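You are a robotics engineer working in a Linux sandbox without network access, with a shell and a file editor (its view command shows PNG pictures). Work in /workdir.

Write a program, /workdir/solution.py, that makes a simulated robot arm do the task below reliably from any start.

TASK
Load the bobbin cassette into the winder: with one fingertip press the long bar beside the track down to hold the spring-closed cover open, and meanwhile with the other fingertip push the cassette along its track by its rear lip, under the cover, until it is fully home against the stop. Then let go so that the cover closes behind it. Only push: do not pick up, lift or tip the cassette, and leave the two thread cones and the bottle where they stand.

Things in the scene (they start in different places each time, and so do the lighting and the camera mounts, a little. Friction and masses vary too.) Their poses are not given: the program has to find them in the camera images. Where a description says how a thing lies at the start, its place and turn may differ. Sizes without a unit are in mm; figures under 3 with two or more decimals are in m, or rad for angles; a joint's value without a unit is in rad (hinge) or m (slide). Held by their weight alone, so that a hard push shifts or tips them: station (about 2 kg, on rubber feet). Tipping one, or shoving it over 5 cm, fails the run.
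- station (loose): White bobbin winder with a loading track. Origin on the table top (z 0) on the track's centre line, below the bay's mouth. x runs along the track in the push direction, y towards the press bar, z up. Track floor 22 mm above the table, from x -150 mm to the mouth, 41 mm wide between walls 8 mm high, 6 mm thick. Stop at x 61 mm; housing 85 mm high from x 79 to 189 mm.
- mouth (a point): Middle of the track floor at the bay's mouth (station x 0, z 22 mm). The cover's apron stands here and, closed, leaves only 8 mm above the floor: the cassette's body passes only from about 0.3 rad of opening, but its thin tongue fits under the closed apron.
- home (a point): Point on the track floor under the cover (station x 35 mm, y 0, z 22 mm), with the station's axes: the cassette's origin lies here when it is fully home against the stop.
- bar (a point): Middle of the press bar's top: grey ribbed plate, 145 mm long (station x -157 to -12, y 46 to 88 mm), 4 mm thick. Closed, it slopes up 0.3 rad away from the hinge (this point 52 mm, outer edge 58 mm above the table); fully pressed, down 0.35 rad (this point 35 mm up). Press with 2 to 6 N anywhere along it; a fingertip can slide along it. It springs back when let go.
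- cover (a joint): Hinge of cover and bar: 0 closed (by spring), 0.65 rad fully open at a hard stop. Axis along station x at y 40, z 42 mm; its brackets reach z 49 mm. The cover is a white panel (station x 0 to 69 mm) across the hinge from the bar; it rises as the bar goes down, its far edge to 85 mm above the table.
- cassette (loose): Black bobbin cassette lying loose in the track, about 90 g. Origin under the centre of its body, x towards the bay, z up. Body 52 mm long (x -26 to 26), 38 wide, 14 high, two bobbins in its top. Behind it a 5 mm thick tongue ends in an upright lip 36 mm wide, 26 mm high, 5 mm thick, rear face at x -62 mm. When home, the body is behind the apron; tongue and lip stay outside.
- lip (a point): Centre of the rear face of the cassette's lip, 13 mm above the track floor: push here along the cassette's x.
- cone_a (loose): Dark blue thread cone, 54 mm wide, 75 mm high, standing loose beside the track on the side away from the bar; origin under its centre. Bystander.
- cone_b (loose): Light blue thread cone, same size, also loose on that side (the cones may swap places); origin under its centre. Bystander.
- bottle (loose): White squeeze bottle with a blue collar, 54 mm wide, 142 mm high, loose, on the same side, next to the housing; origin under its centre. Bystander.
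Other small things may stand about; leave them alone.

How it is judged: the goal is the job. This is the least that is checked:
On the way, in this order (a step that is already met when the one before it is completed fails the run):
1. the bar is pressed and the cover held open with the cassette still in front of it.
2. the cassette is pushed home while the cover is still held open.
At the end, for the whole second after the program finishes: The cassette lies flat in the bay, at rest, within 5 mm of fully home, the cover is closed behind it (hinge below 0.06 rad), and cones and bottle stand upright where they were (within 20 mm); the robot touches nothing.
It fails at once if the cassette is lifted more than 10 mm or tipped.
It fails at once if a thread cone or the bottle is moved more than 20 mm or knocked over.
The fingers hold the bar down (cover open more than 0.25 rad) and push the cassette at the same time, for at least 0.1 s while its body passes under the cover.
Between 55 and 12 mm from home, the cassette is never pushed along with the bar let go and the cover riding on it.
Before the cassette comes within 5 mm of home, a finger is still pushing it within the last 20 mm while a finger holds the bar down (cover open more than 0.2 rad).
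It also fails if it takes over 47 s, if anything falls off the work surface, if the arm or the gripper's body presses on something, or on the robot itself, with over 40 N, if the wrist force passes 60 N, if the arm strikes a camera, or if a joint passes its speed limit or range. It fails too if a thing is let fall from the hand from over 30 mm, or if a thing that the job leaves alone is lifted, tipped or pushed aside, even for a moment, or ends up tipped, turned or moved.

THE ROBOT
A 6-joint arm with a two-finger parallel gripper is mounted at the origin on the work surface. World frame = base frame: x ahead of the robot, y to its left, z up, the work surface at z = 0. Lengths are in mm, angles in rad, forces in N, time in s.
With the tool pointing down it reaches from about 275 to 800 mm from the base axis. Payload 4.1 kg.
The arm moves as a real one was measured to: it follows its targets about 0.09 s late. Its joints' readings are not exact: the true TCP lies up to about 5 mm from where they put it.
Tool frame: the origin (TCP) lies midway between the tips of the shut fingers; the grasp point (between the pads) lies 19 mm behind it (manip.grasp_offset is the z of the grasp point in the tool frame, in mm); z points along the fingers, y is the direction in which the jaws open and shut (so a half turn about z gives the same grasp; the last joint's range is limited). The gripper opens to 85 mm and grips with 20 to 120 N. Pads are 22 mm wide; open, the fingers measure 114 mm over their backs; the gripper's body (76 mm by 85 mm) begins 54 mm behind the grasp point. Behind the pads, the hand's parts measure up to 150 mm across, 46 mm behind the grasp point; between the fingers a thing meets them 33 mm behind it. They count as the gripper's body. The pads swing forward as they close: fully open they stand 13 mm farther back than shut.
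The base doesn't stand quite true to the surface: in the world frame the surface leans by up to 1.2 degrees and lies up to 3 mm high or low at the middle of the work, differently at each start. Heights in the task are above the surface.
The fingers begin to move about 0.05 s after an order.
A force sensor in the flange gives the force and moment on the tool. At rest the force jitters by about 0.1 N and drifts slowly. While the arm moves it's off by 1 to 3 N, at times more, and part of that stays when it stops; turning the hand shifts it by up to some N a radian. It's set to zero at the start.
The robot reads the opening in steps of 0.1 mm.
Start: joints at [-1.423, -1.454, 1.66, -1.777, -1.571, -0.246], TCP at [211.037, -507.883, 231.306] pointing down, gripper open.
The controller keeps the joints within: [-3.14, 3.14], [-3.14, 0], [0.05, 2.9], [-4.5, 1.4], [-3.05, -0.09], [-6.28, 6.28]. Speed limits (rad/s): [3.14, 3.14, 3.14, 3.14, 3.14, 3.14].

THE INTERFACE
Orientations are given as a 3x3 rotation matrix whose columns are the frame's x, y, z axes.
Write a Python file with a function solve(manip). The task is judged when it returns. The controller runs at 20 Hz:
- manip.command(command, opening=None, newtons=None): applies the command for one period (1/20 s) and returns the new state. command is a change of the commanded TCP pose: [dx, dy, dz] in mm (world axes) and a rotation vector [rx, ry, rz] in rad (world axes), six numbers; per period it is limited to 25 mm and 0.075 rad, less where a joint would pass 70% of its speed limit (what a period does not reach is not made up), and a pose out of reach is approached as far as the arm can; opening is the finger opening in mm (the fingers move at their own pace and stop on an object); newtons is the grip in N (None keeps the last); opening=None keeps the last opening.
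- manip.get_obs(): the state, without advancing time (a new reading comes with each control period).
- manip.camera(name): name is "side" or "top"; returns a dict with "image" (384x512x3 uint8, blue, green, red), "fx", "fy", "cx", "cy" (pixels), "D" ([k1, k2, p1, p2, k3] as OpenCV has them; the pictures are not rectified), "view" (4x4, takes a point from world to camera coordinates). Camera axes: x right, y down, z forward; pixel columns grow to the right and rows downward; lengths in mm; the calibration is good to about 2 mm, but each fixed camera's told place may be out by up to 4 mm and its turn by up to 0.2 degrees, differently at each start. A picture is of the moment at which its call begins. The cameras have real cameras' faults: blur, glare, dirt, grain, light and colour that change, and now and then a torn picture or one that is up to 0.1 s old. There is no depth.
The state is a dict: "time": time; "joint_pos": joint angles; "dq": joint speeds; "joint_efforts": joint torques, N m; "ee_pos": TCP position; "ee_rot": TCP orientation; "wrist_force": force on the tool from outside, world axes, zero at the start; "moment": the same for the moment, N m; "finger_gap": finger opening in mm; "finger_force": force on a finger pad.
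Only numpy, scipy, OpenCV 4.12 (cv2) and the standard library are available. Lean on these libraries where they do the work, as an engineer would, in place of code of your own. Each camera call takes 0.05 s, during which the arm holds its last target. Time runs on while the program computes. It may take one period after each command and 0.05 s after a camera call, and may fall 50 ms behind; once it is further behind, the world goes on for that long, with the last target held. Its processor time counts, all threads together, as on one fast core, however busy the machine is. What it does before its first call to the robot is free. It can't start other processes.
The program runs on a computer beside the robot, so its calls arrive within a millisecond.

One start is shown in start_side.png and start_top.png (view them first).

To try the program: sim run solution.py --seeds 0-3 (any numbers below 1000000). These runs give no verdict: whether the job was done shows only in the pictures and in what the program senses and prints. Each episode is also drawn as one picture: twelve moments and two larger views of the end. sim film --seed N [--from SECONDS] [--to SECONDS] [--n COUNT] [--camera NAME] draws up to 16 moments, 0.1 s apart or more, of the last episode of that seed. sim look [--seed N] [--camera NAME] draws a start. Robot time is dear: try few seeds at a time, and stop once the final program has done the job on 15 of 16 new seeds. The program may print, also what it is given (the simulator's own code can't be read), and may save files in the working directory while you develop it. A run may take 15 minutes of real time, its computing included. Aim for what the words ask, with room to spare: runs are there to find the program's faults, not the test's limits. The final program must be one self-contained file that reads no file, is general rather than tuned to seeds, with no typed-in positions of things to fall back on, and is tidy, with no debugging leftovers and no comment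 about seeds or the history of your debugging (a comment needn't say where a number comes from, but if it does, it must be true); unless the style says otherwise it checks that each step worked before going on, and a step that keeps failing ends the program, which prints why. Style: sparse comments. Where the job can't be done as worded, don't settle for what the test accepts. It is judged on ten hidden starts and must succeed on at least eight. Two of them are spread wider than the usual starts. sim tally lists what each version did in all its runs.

View /workdir/start_side.png

View /workdir/start_top.png

```bash
cd /workdir; ls -la; sim --help; nproc; python3 -c "import cv2,scipy,numpy;print(cv2.__version__,scipy.__version__,numpy.__version__)"
```

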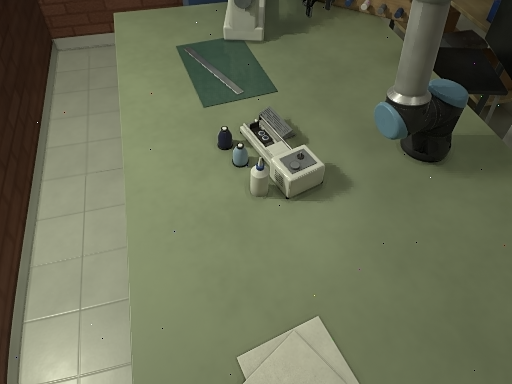

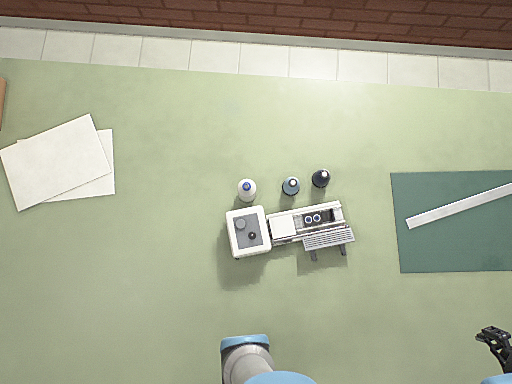

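```text
total 492
drwxr-xr-x  3 agent agent   4096 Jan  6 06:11 .
drwxr-xr-x 23 root  root    4096 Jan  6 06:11 ..
drwxr-xr-x  2 agent agent   4096 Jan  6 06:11 pics
-rw-r--r--  1 agent agent 176060 Jan  1  1970 start_side.png
-rw-r--r--  1 agent agent 311589 Jan  1  1970 start_top.png
usage: sim [-h] {run,look,film,tally} ...

positional arguments:
  {run,look,film,tally}

options:
  -h, --help            show this help message and exit
4
4.12.0 1.16.1 2.3.5
```

```bash
cd /workdir; sim run --help; sim look --help; sim film --help; ls pics; python3 -c "
import cv2,numpy as np
a=cv2.imread('start_top.png')[155:285,205:375];b=cv2.imread('start_side.png')[90:220,185:355]
cv2.imwrite('z.png',np.vstack([cv2.resize(x,None,fx=6,fy=6,interpolation=cv2.INTER_CUBIC) for x in (a,b)]))"
```

View /workdir/z.png

```text
usage: sim run [-h] [--seeds SEEDS] [--film] program

positional arguments:
  program

options:
  -h, --help     show this help message and exit
  --seeds SEEDS
  --film
usage: sim look [-h] [--seed SEED] [--camera CAMERA]

options:
  -h, --help       show this help message and exit
  --seed SEED
  --camera CAMERA
usage: sim film [-h] [--seed SEED] [--from START] [--to STOP] [--n N]
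                [--camera CAMERA]

options:
  -h, --help       show this help message and exit
  --seed SEED
  --from START
  --to STOP
  --n N
  --camera CAMERA
```

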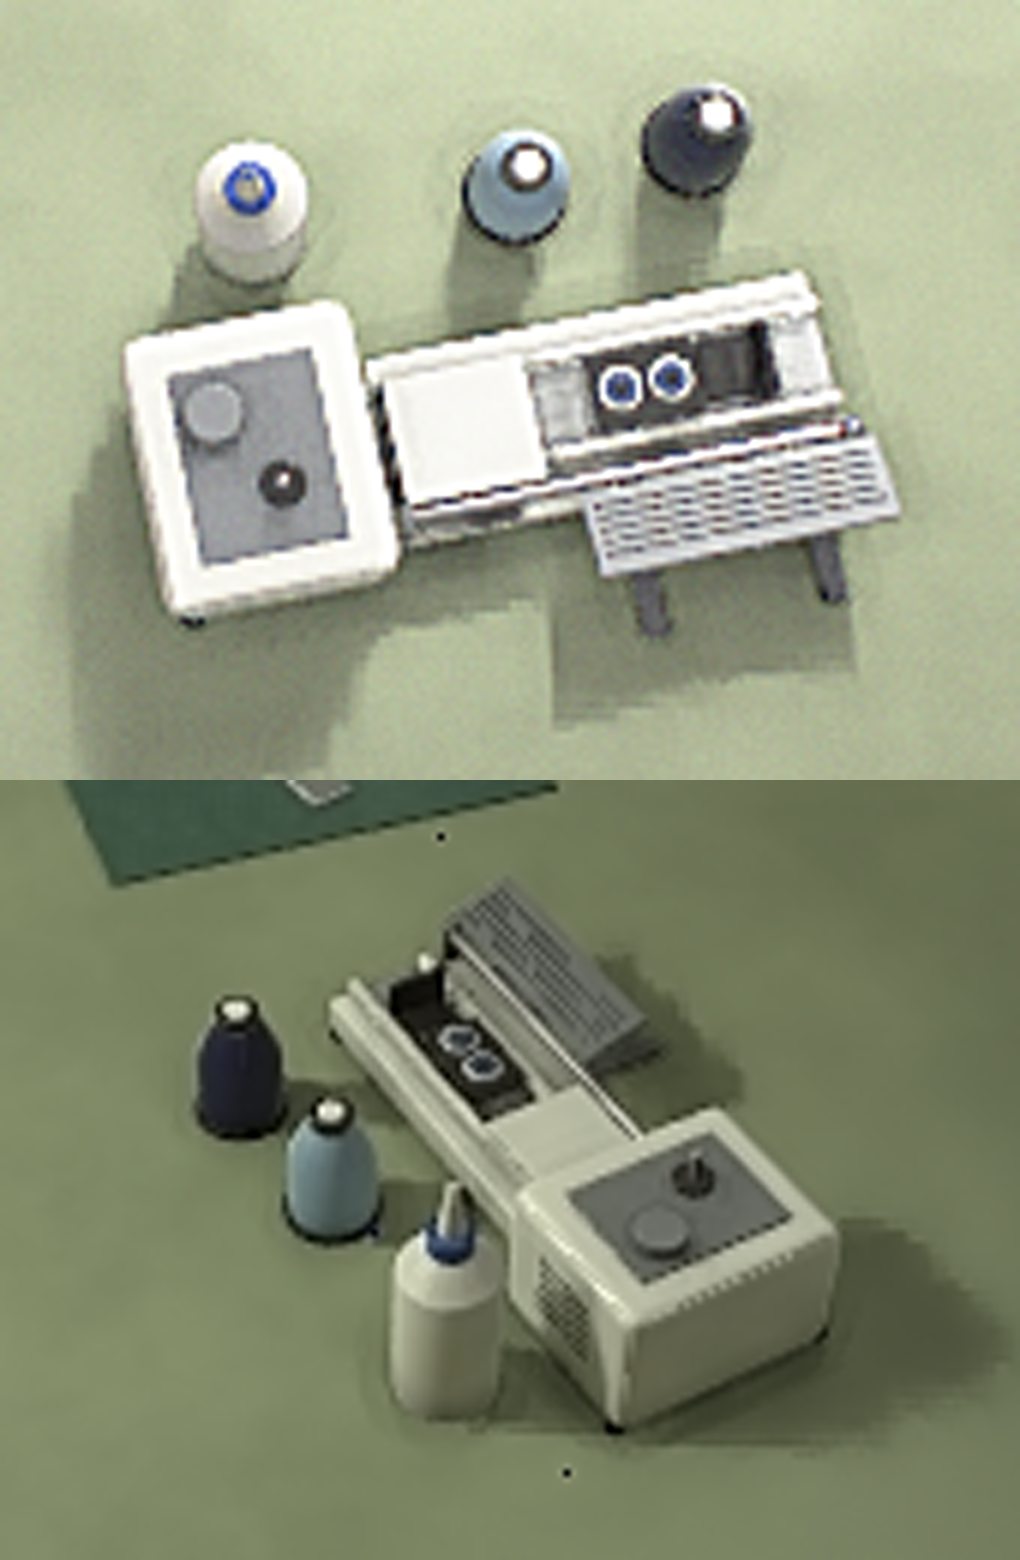

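```bash
cd /workdir; mkdir -p data; for s in 0 1 2 3 4 5 6 7 8 9 10 11; do sim look --seed $s --camera top; done; ls -la pics
cat > capture.py <<'E'
import numpy as np, pickle, time
def solve(manip):
    d={n:[manip.camera(n) for _ in range(4)] for n in ('top','side')}
    d['obs']=manip.get_obs()
    pickle.dump(d,open('data/cap_%d.pkl'%int(time.time()*1000),'wb'))
    np.set_printoptions(precision=3,suppress=True)
    for n in ('top','side'):
        print({k:v for k,v in d[n][0].items() if k!='image'})
    print(d['obs'],manip.grasp_offset,[a for a in dir(manip) if a[0]!='_'])
E
time sim run capture.py --seeds 0-1; ls data pics
```

```text
picture: /workdir/pics/look_1.png
picture: /workdir/pics/look_2.png
picture: /workdir/pics/look_3.png
picture: /workdir/pics/look_4.png
picture: /workdir/pics/look_5.png
picture: /workdir/pics/look_6.png
picture: /workdir/pics/look_7.png
picture: /workdir/pics/look_8.png
picture: /workdir/pics/look_9.png
picture: /workdir/pics/look_10.png
picture: /workdir/pics/look_11.png
picture: /workdir/pics/look_12.png
total 3856
drwxr-xr-x 2 agent agent   4096 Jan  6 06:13 .
drwxr-xr-x 4 agent agent   4096 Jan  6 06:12 ..
-rw-r--r-- 1 agent agent 265364 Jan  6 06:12 look_1.png
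-rw-r--r-- 1 agent agent 464384 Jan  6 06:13 look_10.png
-rw-r--r-- 1 agent agent 333263 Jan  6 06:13 look_11.png
-rw-r--r-- 1 agent agent 274274 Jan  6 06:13 look_12.png
-rw-r--r-- 1 agent agent 287659 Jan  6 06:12 look_2.png
-rw-r--r-- 1 agent agent 425279 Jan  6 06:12 look_3.png
-rw-r--r-- 1 agent agent 322574 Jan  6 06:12 look_4.png
-rw-r--r-- 1 agent agent 274733 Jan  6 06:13 look_5.png
-rw-r--r-- 1 agent agent 257040 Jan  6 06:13 look_6.png
-rw-r--r-- 1 agent agent 448171 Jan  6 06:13 look_7.png
-rw-r--r-- 1 agent agent 267979 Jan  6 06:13 look_8.png
-rw-r--r-- 1 agent agent 296210 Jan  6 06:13 look_9.png
seed 0: ran (1.7 s)
  peaks (forces smoothed over 0.04 s; joint_speed as a share of its limit): {'wrist_N': 0.03, 'joint_speed': 0.0}
  printed:
    {'fx': 391.672, 'fy': 391.672, 'cx': 253.02800000000002, 'cy': 173.652, 'D': array([0., 0., 0., 0., 0.]), 'view': array([[   0.024,   -1.   ,   -0.008,    9.257],
           [  -0.98 ,   -0.022,   -0.198,  612.131],
           [   0.198,    0.012,   -0.98 , 1097.631],
           [   0.   ,    0.   ,    0.   ,    1.   ]])}
    {'fx': 389.84000000000003, 'fy': 389.84000000000003, 'cx': 249.34, 'cy': 167.74, 'D': array([ 0.16, -0.22,  0.  ,  0.  ,  0.  ]), 'view': array([[  -0.968,    0.252,    0.   ,  590.569],
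           [   0.187,    0.716,   -0.673,  -86.494],
           [  -0.17 ,   -0.651,   -0.74 , 1324.358],
           [   0.   ,    0.   ,    0.   ,    1.   ]])}
    {'time': 0.4, 'joint_pos': array([-1.423, -1.454,  1.66 , -1.777, -1.571, -0.246]), 'dq': array([-0.001,  0.001,  0.   , -0.   , -0.   ,  0.001]), 'joint_efforts': array([ -0.138, -27.784, -22.71 ,  -2.545,  -0.041,  -0.048]), 'ee_pos': array([ 211.041, -507.881,  231.308]), 'ee_rot': array([[ 0.384, -0.923, -0.   ],
           [-0.923, -0.384, -0.   ],
           [ 0.   ,  0.   , -1.   ]]), 'wrist_force': array([0.109, 0.137, 0.126]), 'moment': array([-0.003,  0.004, -0.002]), 'finger_force': 0.0, 'finger_gap': 85.44600000000001} -18.700000000000003 ['Unreachable', 'camera', 'command', 'get_obs', 'grasp_offset']
seed 1: ran (1.7 s)
  peaks (forces smoothed over 0.04 s; joint_speed as a share of its limit): {'wrist_N': 0.02, 'joint_speed': 0.0}
  printed:
    {'fx': 391.672, 'fy': 391.672, 'cx': 253.02800000000002, 'cy': 173.652, 'D': array([0., 0., 0., 0., 0.]), 'view': array([[  -0.124,   -0.992,    0.003,   90.42 ],
           [  -0.974,    0.121,   -0.189,  611.582],
           [   0.187,   -0.026,   -0.982, 1085.585],
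           [   0.   ,    0.   ,    0.   ,    1.   ]])}
    {'fx': 389.84000000000003, 'fy': 389.84000000000003, 'cx': 249.34, 'cy': 167.74, 'D': array([ 0.16, -0.22,  0.  ,  0.  ,  0.  ]), 'view': array([[  -0.956,    0.293,    0.014,  564.963],
           [   0.202,    0.692,   -0.693,  -88.507],
           [  -0.212,   -0.66 ,   -0.721, 1346.063],
           [   0.   ,    0.   ,    0.   ,    1.   ]])}
    {'time': 0.4, 'joint_pos': array([-1.423, -1.454,  1.66 , -1.777, -1.571, -0.246]), 'dq': array([ 0.   ,  0.001, -0.   , -0.   ,  0.   , -0.   ]), 'joint_efforts': array([  0.472, -28.143, -22.627,  -2.565,   0.041,  -0.009]), 'ee_pos': array([ 211.035, -507.884,  231.308]), 'ee_rot': array([[ 0.384, -0.923, -0.   ],
           [-0.923, -0.384, -0.   ],
           [ 0.   ,  0.   , -1.   ]]), 'wrist_force': array([ 0.263,  0.037, -0.065]), 'moment': array([ 0.004, -0.002,  0.001]), 'finger_force': 0.0, 'finger_gap': 85.44600000000001} -18.700000000000003 ['Unreachable', 'camera', 'command', 'get_obs', 'grasp_offset']
2 run
data:
cap_1799216039141.pkl
cap_1799216040055.pkl

pics:
look_1.png
look_10.png
look_11.png
look_12.png
look_2.png
look_3.png
look_4.png
look_5.png
look_6.png
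look_7.png
look_8.png
look_9.png

real	0m11.420s
user	0m0.064s
sys	0m0.018s
```

```bash
cd /workdir; python3 -c "
import cv2,numpy as np
I=[cv2.imread('pics/look_%d.png'%i) for i in range(1,13)];print(I[0].shape)
cv2.imwrite('z.png',np.vstack([np.hstack(I[i:i+3]) for i in range(0,12,3)]))"; sim run capture.py --seeds 2-11 | grep -E "^seed"
```

View /workdir/z.png

```text
(384, 512, 3)
seed 2: ran (1.7 s)
seed 3: ran (1.7 s)
seed 4: ran (1.7 s)
seed 5: ran (1.7 s)
seed 6: ran (1.7 s)
seed 7: ran (1.7 s)
seed 8: ran (1.7 s)
seed 9: ran (1.7 s)
seed 10: ran (1.7 s)
seed 11: ran (1.7 s)
```

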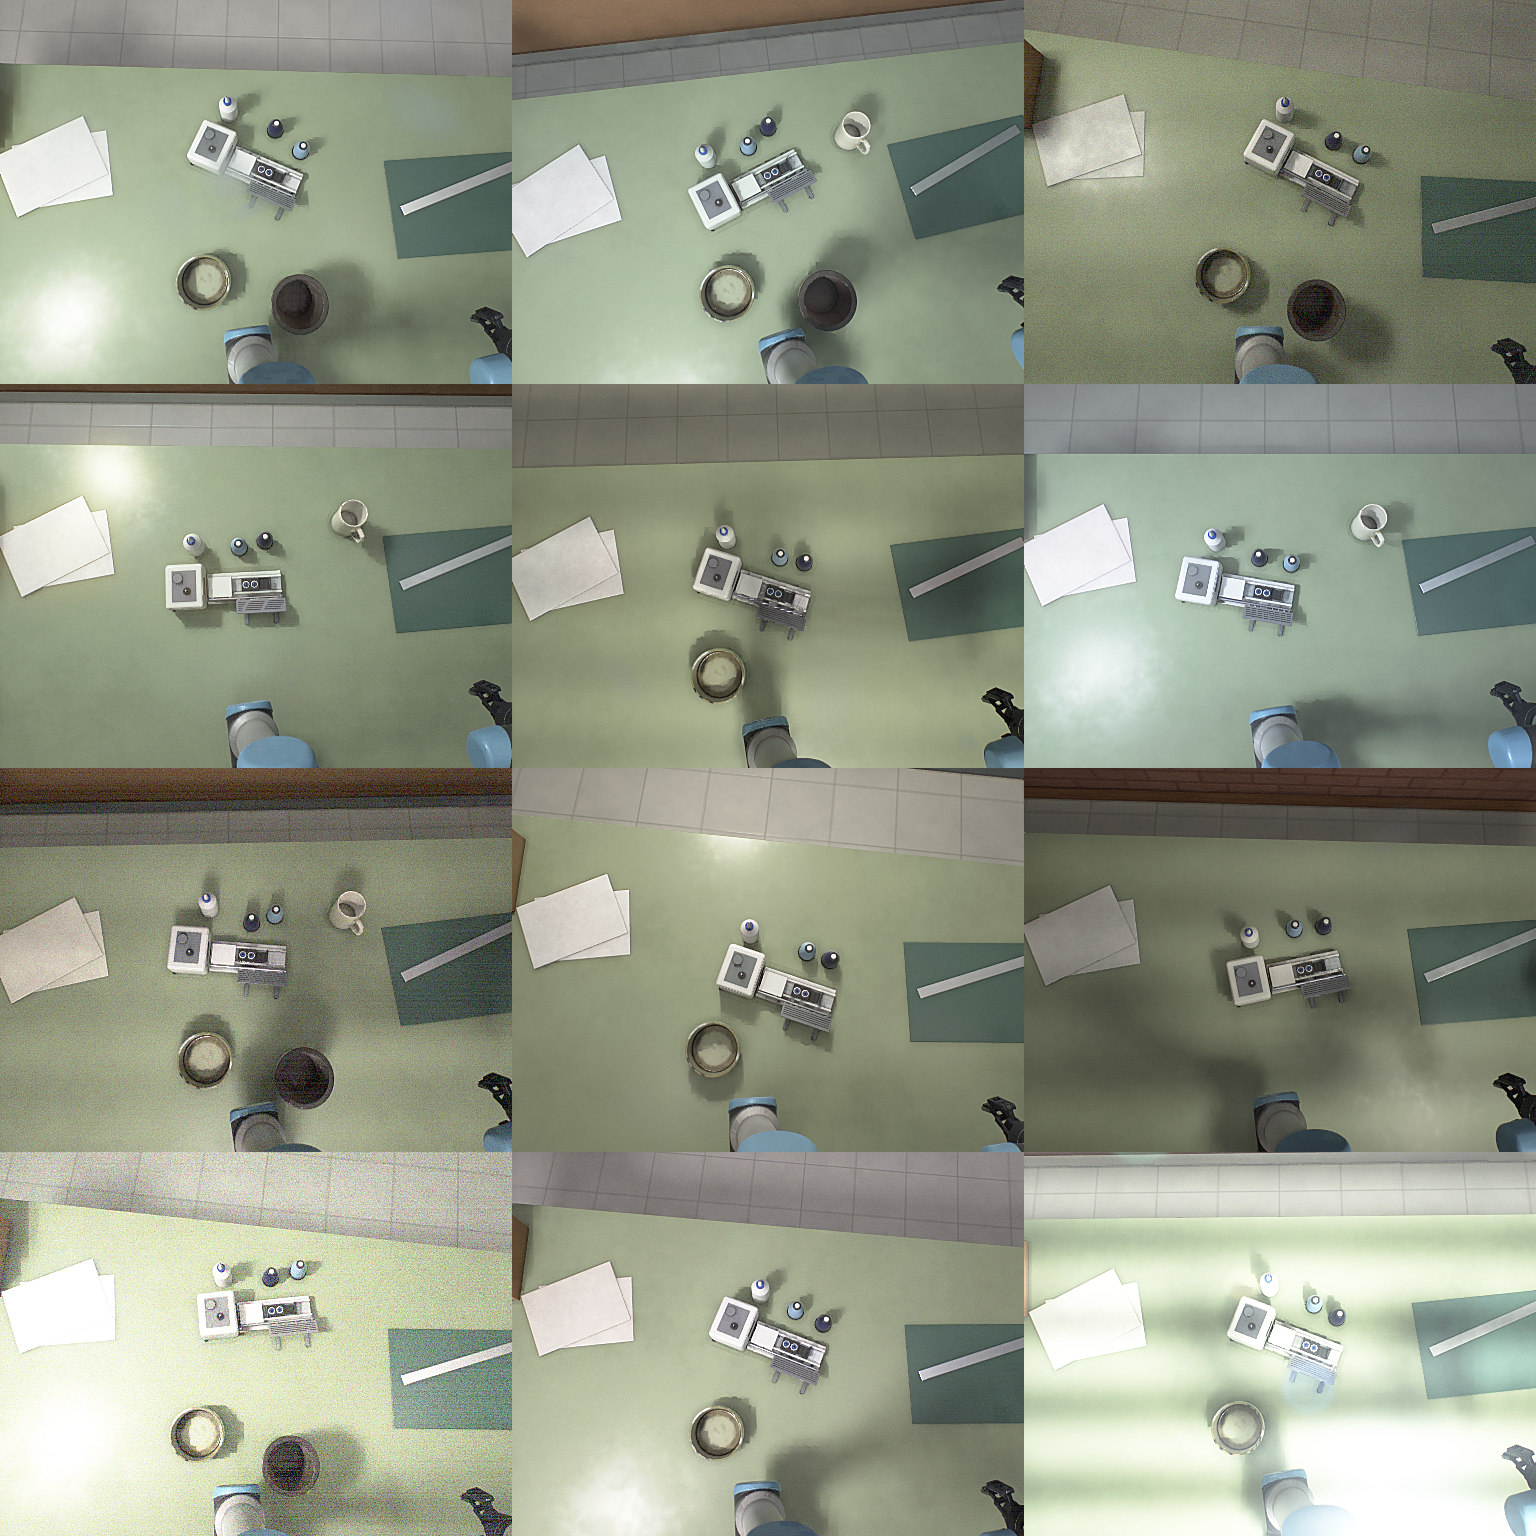

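```bash
cd /workdir; cat > dev.py <<'E'
import glob,pickle,numpy as np,cv2
def load(): return [pickle.load(open(f,'rb')) for f in sorted(glob.glob('data/cap_*.pkl'))]
def grid(I,n):
    I=list(I)
    while len(I)%n: I.append(np.zeros_like(I[0]))
    return np.vstack([np.hstack(I[i:i+n]) for i in range(0,len(I),n)])
E
python3 -c "
from dev import *
D=load()
cv2.imwrite('z.png',grid([cv2.resize(np.median([c['image'] for c in d['side']],0).astype('u1')[50:250,150:400],None,fx=2,fy=2,interpolation=cv2.INTER_CUBIC) for d in D],3))
for d in D:
  for n in ('top','side'):
    c=d[n][0];V=c['view'];print(n,np.round(-V[:3,:3].T@V[:3,3]),c['fx'],c['D'],[round(float(x['image'].mean()),1) for x in d[n]])
"
```

View /workdir/z.png

```text
top [ 383.   10. 1197.] 391.672 [0. 0. 0. 0. 0.] [151.4, 151.4, 151.4, 151.4]
side [813. 775. 921.] 389.84000000000003 [ 0.16 -0.22  0.    0.    0.  ] [138.3, 140.7, 138.1, 138.3]
top [ 404.   44. 1181.] 391.672 [0. 0. 0. 0. 0.] [139.4, 139.4, 139.4, 139.4]
side [844. 784. 901.] 389.84000000000003 [ 0.16 -0.22  0.    0.    0.  ] [148.1, 150.6, 148.4, 148.8]
top [ 385.    5. 1204.] 391.672 [0. 0. 0. 0. 0.] [138.8, 138.8, 138.9, 138.9]
side [812. 789. 908.] 389.84000000000003 [ 0.16 -0.22  0.    0.    0.  ] [107.8, 109.2, 109.0, 107.1]
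top [ 415.   18. 1208.] 391.672 [0. 0. 0. 0. 0.] [125.6, 125.8, 126.2, 125.5]
side [816. 799. 902.] 389.84000000000003 [ 0.16 -0.22  0.    0.    0.  ] [104.3, 104.4, 104.6, 103.9]
top [ 387.    2. 1209.] 391.672 [0. 0. 0. 0. 0.] [154.8, 154.8, 154.8, 154.8]
side [820. 767. 935.] 389.84000000000003 [ 0.16 -0.22  0.    0.    0.  ] [181.1, 181.2, 181.0, 181.4]
top [ 3.760e+02 -1.000e+00  1.175e+03] 391.672 [0. 0. 0. 0. 0.] [116.4, 116.3, 116.3, 116.2]
side [810. 780. 924.] 389.84000000000003 [ 0.16 -0.22  0.    0.    0.  ] [134.4, 134.4, 134.3, 135.3]
top [ 396.   23. 1181.] 391.672 [0. 0. 0. 0. 0.] [119.8, 119.5, 119.4, 119.7]
side [828. 804. 897.] 389.84000000000003 [ 0.16 -0.22  0.    0.    0.  ] [143.5, 145.2, 144.1, 143.2]
top [ 391.   40. 1212.] 391.672 [0. 0. 0. 0. 0.] [94.1, 93.4, 94.2, 93.8]
side [844. 806. 900.] 389.84000000000003 [ 0.16 -0.22  0.    0.    0.  ] [135.6, 134.6, 134.6, 134.6]
top [ 358.    4. 1185.] 391.672 [0. 0. 0. 0. 0.] [138.8, 138.7, 138.8, 138.8]
side [797. 764. 918.] 389.84000000000003 [ 0.16 -0.22  0.    0.    0.  ] [164.8, 162.6, 163.6, 164.6]
top [ 413.   25. 1196.] 391.672 [0. 0. 0. 0. 0.] [195.7, 195.6, 195.7, 195.5]
side [817. 812. 900.] 389.84000000000003 [ 0.16 -0.22  0.    0.    0.  ] [141.7, 141.7, 141.3, 141.5]
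top [ 386.   32. 1207.] 391.672 [0. 0. 0. 0. 0.] [212.0, 213.6, 210.3, 212.8]
side [821. 778. 906.] 389.84000000000003 [ 0.16 -0.22  0.    0.    0.  ] [159.5, 157.9, 164.3, 158.1]
top [ 396.    8. 1203.] 391.672 [0. 0. 0. 0. 0.] [151.4, 151.4, 151.4, 151.4]
side [836. 800. 906.] 389.84000000000003 [ 0.16 -0.22  0.    0.    0.  ] [111.1, 110.7, 112.6, 111.4]
```

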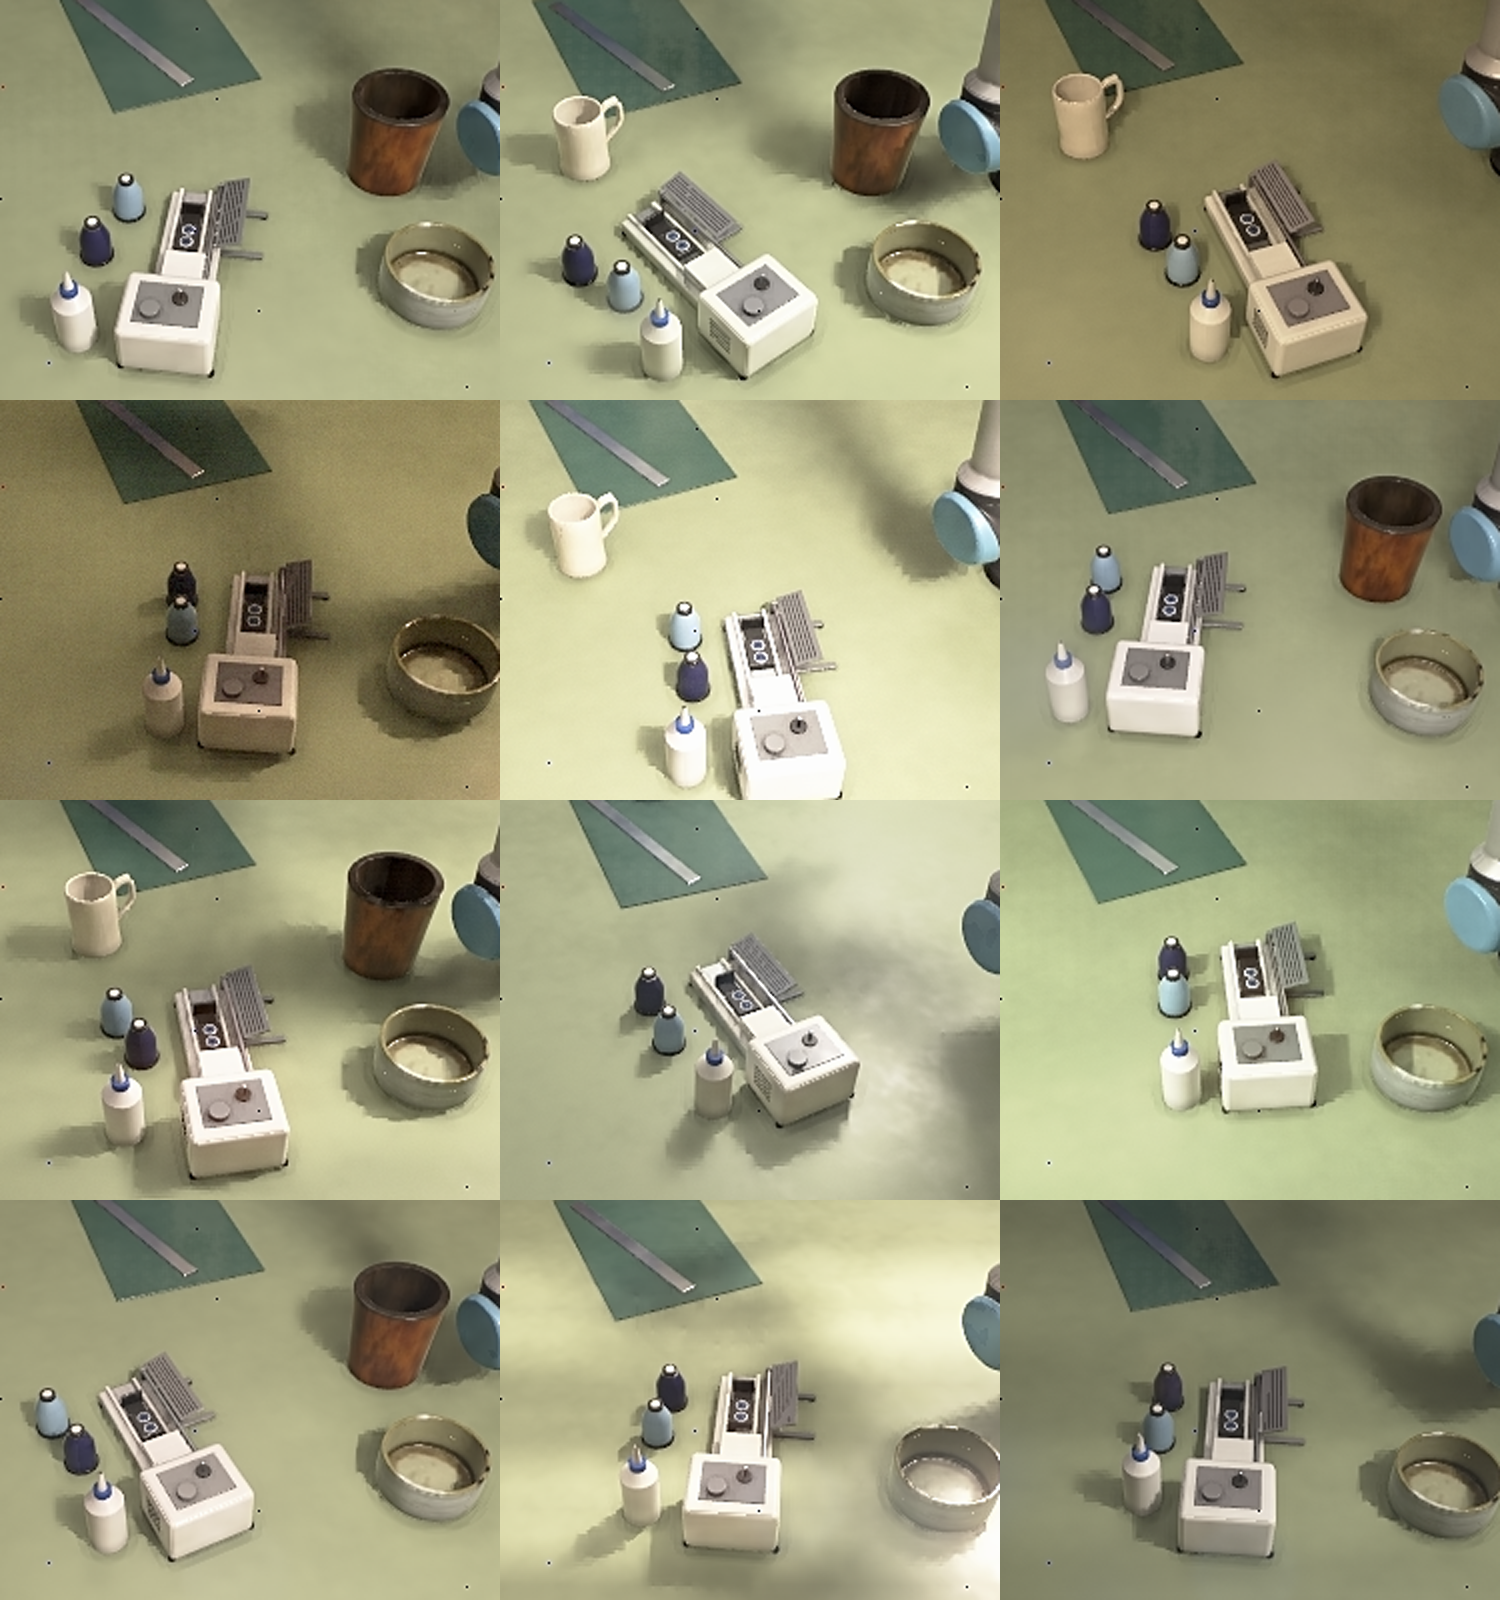

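```bash
cd /workdir; cat > v0.py <<'E'
from dev import *
from scipy.optimize import minimize
def project(c,P):
    V=c['view'];q=P@V[:3,:3].T+V[:3,3];x=q[...,0]/q[...,2];y=q[...,1]/q[...,2];r=x*x+y*y
    k=1+c['D'][0]*r+c['D'][1]*r*r
    return np.stack([c['fx']*x*k+c['cx'],c['fy']*y*k+c['cy']],-1)
def rect(c,img,pose,xs,ys,z):
    X,Y=np.meshgrid(xs,ys);cs,sn=np.cos(pose[2]),np.sin(pose[2])
    Z=z(X,Y) if callable(z) else z+0*X
    P=np.stack([pose[0]+cs*X-sn*Y,pose[1]+sn*X+cs*Y,Z+(pose[3] if len(pose)>3 else 0)],-1)
    return cv2.remap(img,project(c,P).astype('f4'),None,cv2.INTER_CUBIC)
if __name__=='__main__':
    D=load();d=D[0];c=d['top'][0];img=np.median([c['image'] for c in d['top']],0).astype('u1')
    o=[rect(c,img,(600,0,np.pi/2),np.arange(-250,300,.5),np.arange(-200,200,.5),z) for z in (85,36)]
    cv2.imwrite('z.png',np.vstack(o))
E
python3 v0.py
```

View /workdir/z.png

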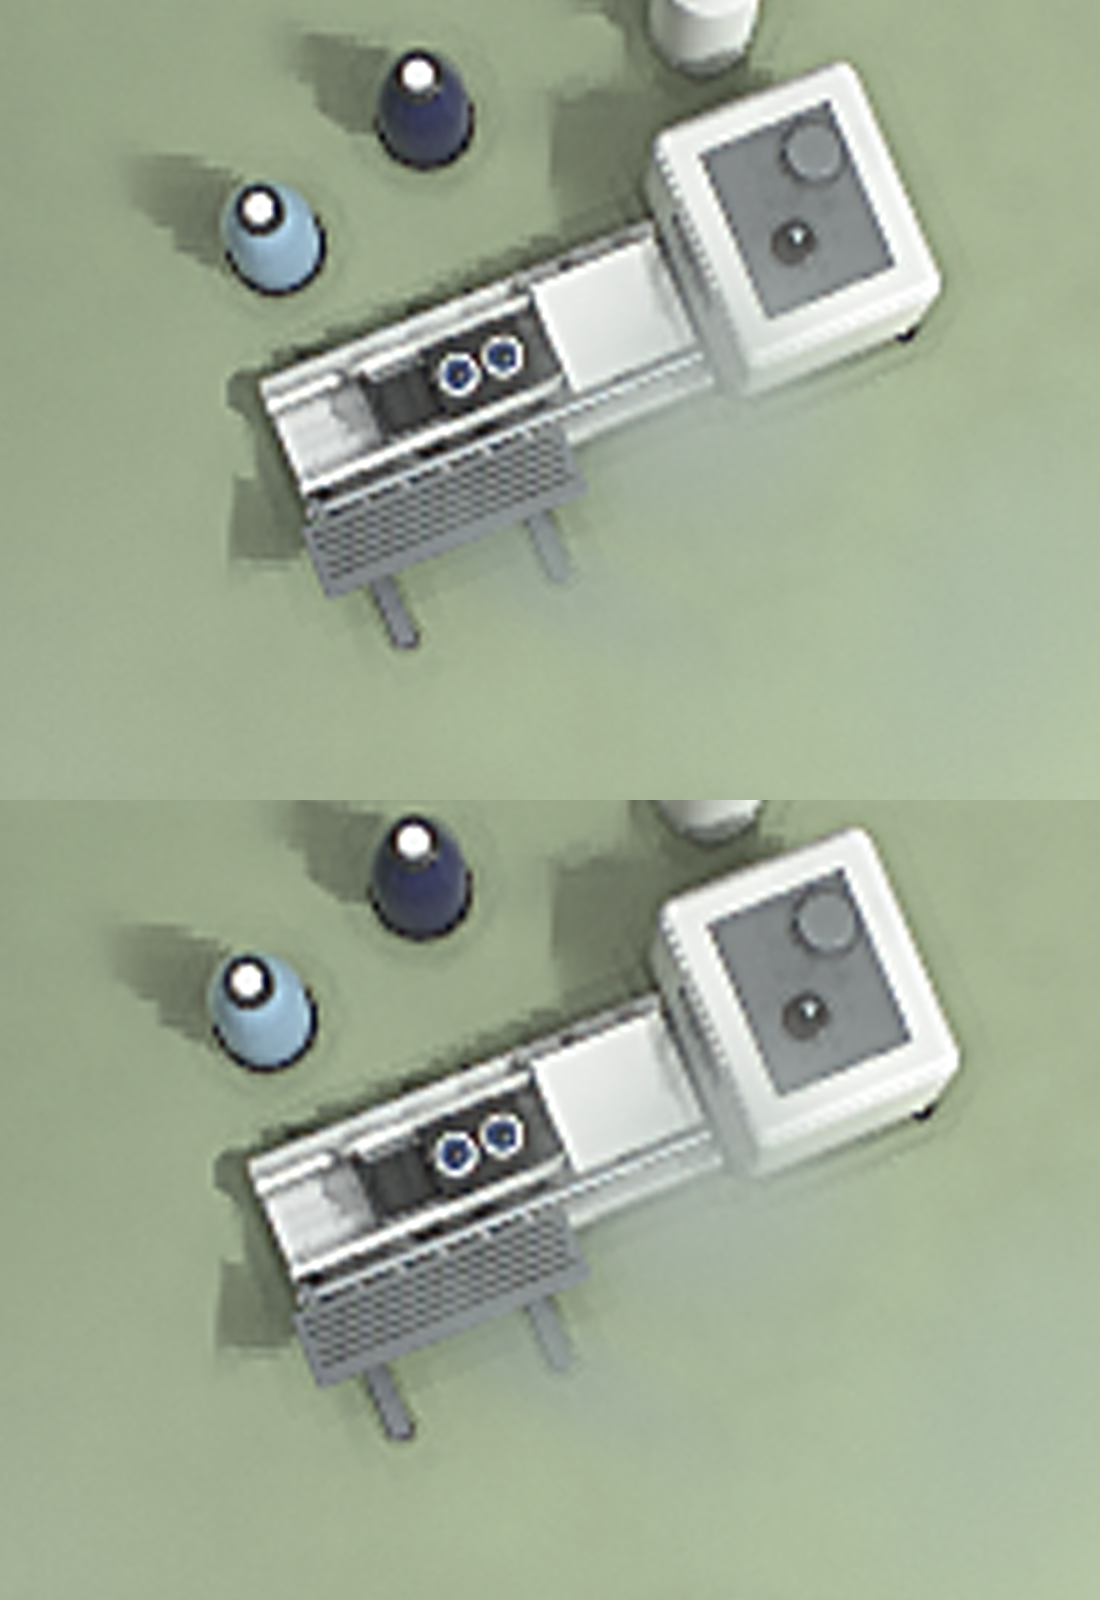

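```bash
cd /workdir; cat > v1.py <<'E'
from v0 import *
import time
S=4.
HOUS=[(81,187,-62,62,1),(99,169,-45,45,-1)]
TRACK=[(-148,0,-30,-20,1),(-148,0,20,28,1),(0,66,-25,30,1),(-105,-25,-18,18,-1.5),(-155,-14,48,86,-.5)]
def draw(boxes,yaw):
    b=np.array(boxes);c=np.array([b[:,0].min()+b[:,1].max(),b[:,2].min()+b[:,3].max()])/2
    g=np.arange(-50,51)*S;X,Y=np.meshgrid(g,g);cs,sn=np.cos(yaw),np.sin(yaw)
    u=cs*X+sn*Y;v=-sn*X+cs*Y;T=np.zeros(X.shape,'f4');M=T.copy()
    for x0,x1,y0,y1,s in boxes:
        m=(u>=x0)&(u<=x1)&(v>=y0)&(v<=y1);T[m]=s;M[m]=1
    return T,M
def coarse(c,g):
    xs=np.arange(100,1100,S);ys=np.arange(-600,600,S)
    g=np.log(g+10)
    O=[rect(c,g,(0,0,0),xs,ys,z) for z in (85,40)]
    best=(-9,)
    for yaw in np.arange(0,2*np.pi,np.radians(5)):
        s=0
        for o,b in zip(O,(HOUS,TRACK)):
            T,M=draw(b,yaw)
            r=cv2.matchTemplate(o,T,cv2.TM_CCOEFF_NORMED,mask=M)
            s=s+np.nan_to_num(r,nan=0,posinf=0,neginf=0).clip(-1,1)
        _,m,_,(i,j)=cv2.minMaxLoc(s)
        if m>best[0]: best=(m,xs[i+50],ys[j+50],yaw)
    return best
if __name__=='__main__':
    D=load();out=[];P=[]
    for d in D:
        c=d['top'][0];img=np.median([c['image'] for c in d['top']],0).astype('f4')
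        t=time.time();b=coarse(c,img.mean(2));print(np.round(b,2),time.time()-t);P.append(b[1:])
        out.append(rect(c,img,b[1:],np.arange(-200,220,.8),np.arange(-130,130,.8),36).clip(0,255))
    pickle.dump(P,open('P.pkl','wb'))
    cv2.imwrite('z.png',grid(out,3))
E
python3 v1.py
```

View /workdir/z.png

```text
[  1.46 640.    28.     1.22] 2.168658494949341
[  1.65 604.    44.     1.92] 2.359970808029175
[  1.52 512.    84.     1.66] 2.191692590713501
[  1.69 544.    32.     1.22] 2.2673747539520264
[  1.64 516.   116.     1.4 ] 2.400634765625
[  1.62 640.   -40.     1.22] 2.3864693641662598
[  1.52 596.    72.     1.48] 2.2143757343292236
[  1.55 528.   -20.     1.83] 2.4932215213775635
[  1.43 496.   -28.     1.4 ] 2.098402500152588
[  1.42 680.    16.     1.75] 2.375255584716797
[  1.51 548.    -4.     1.22] 2.2611212730407715
[  1.6  580.    16.     1.31] 2.226353168487549
[ WARN:0@29.290] global loadsave.cpp:1063 imwrite_ Unsupported depth image for selected encoder is fallbacked to CV_8U.
```

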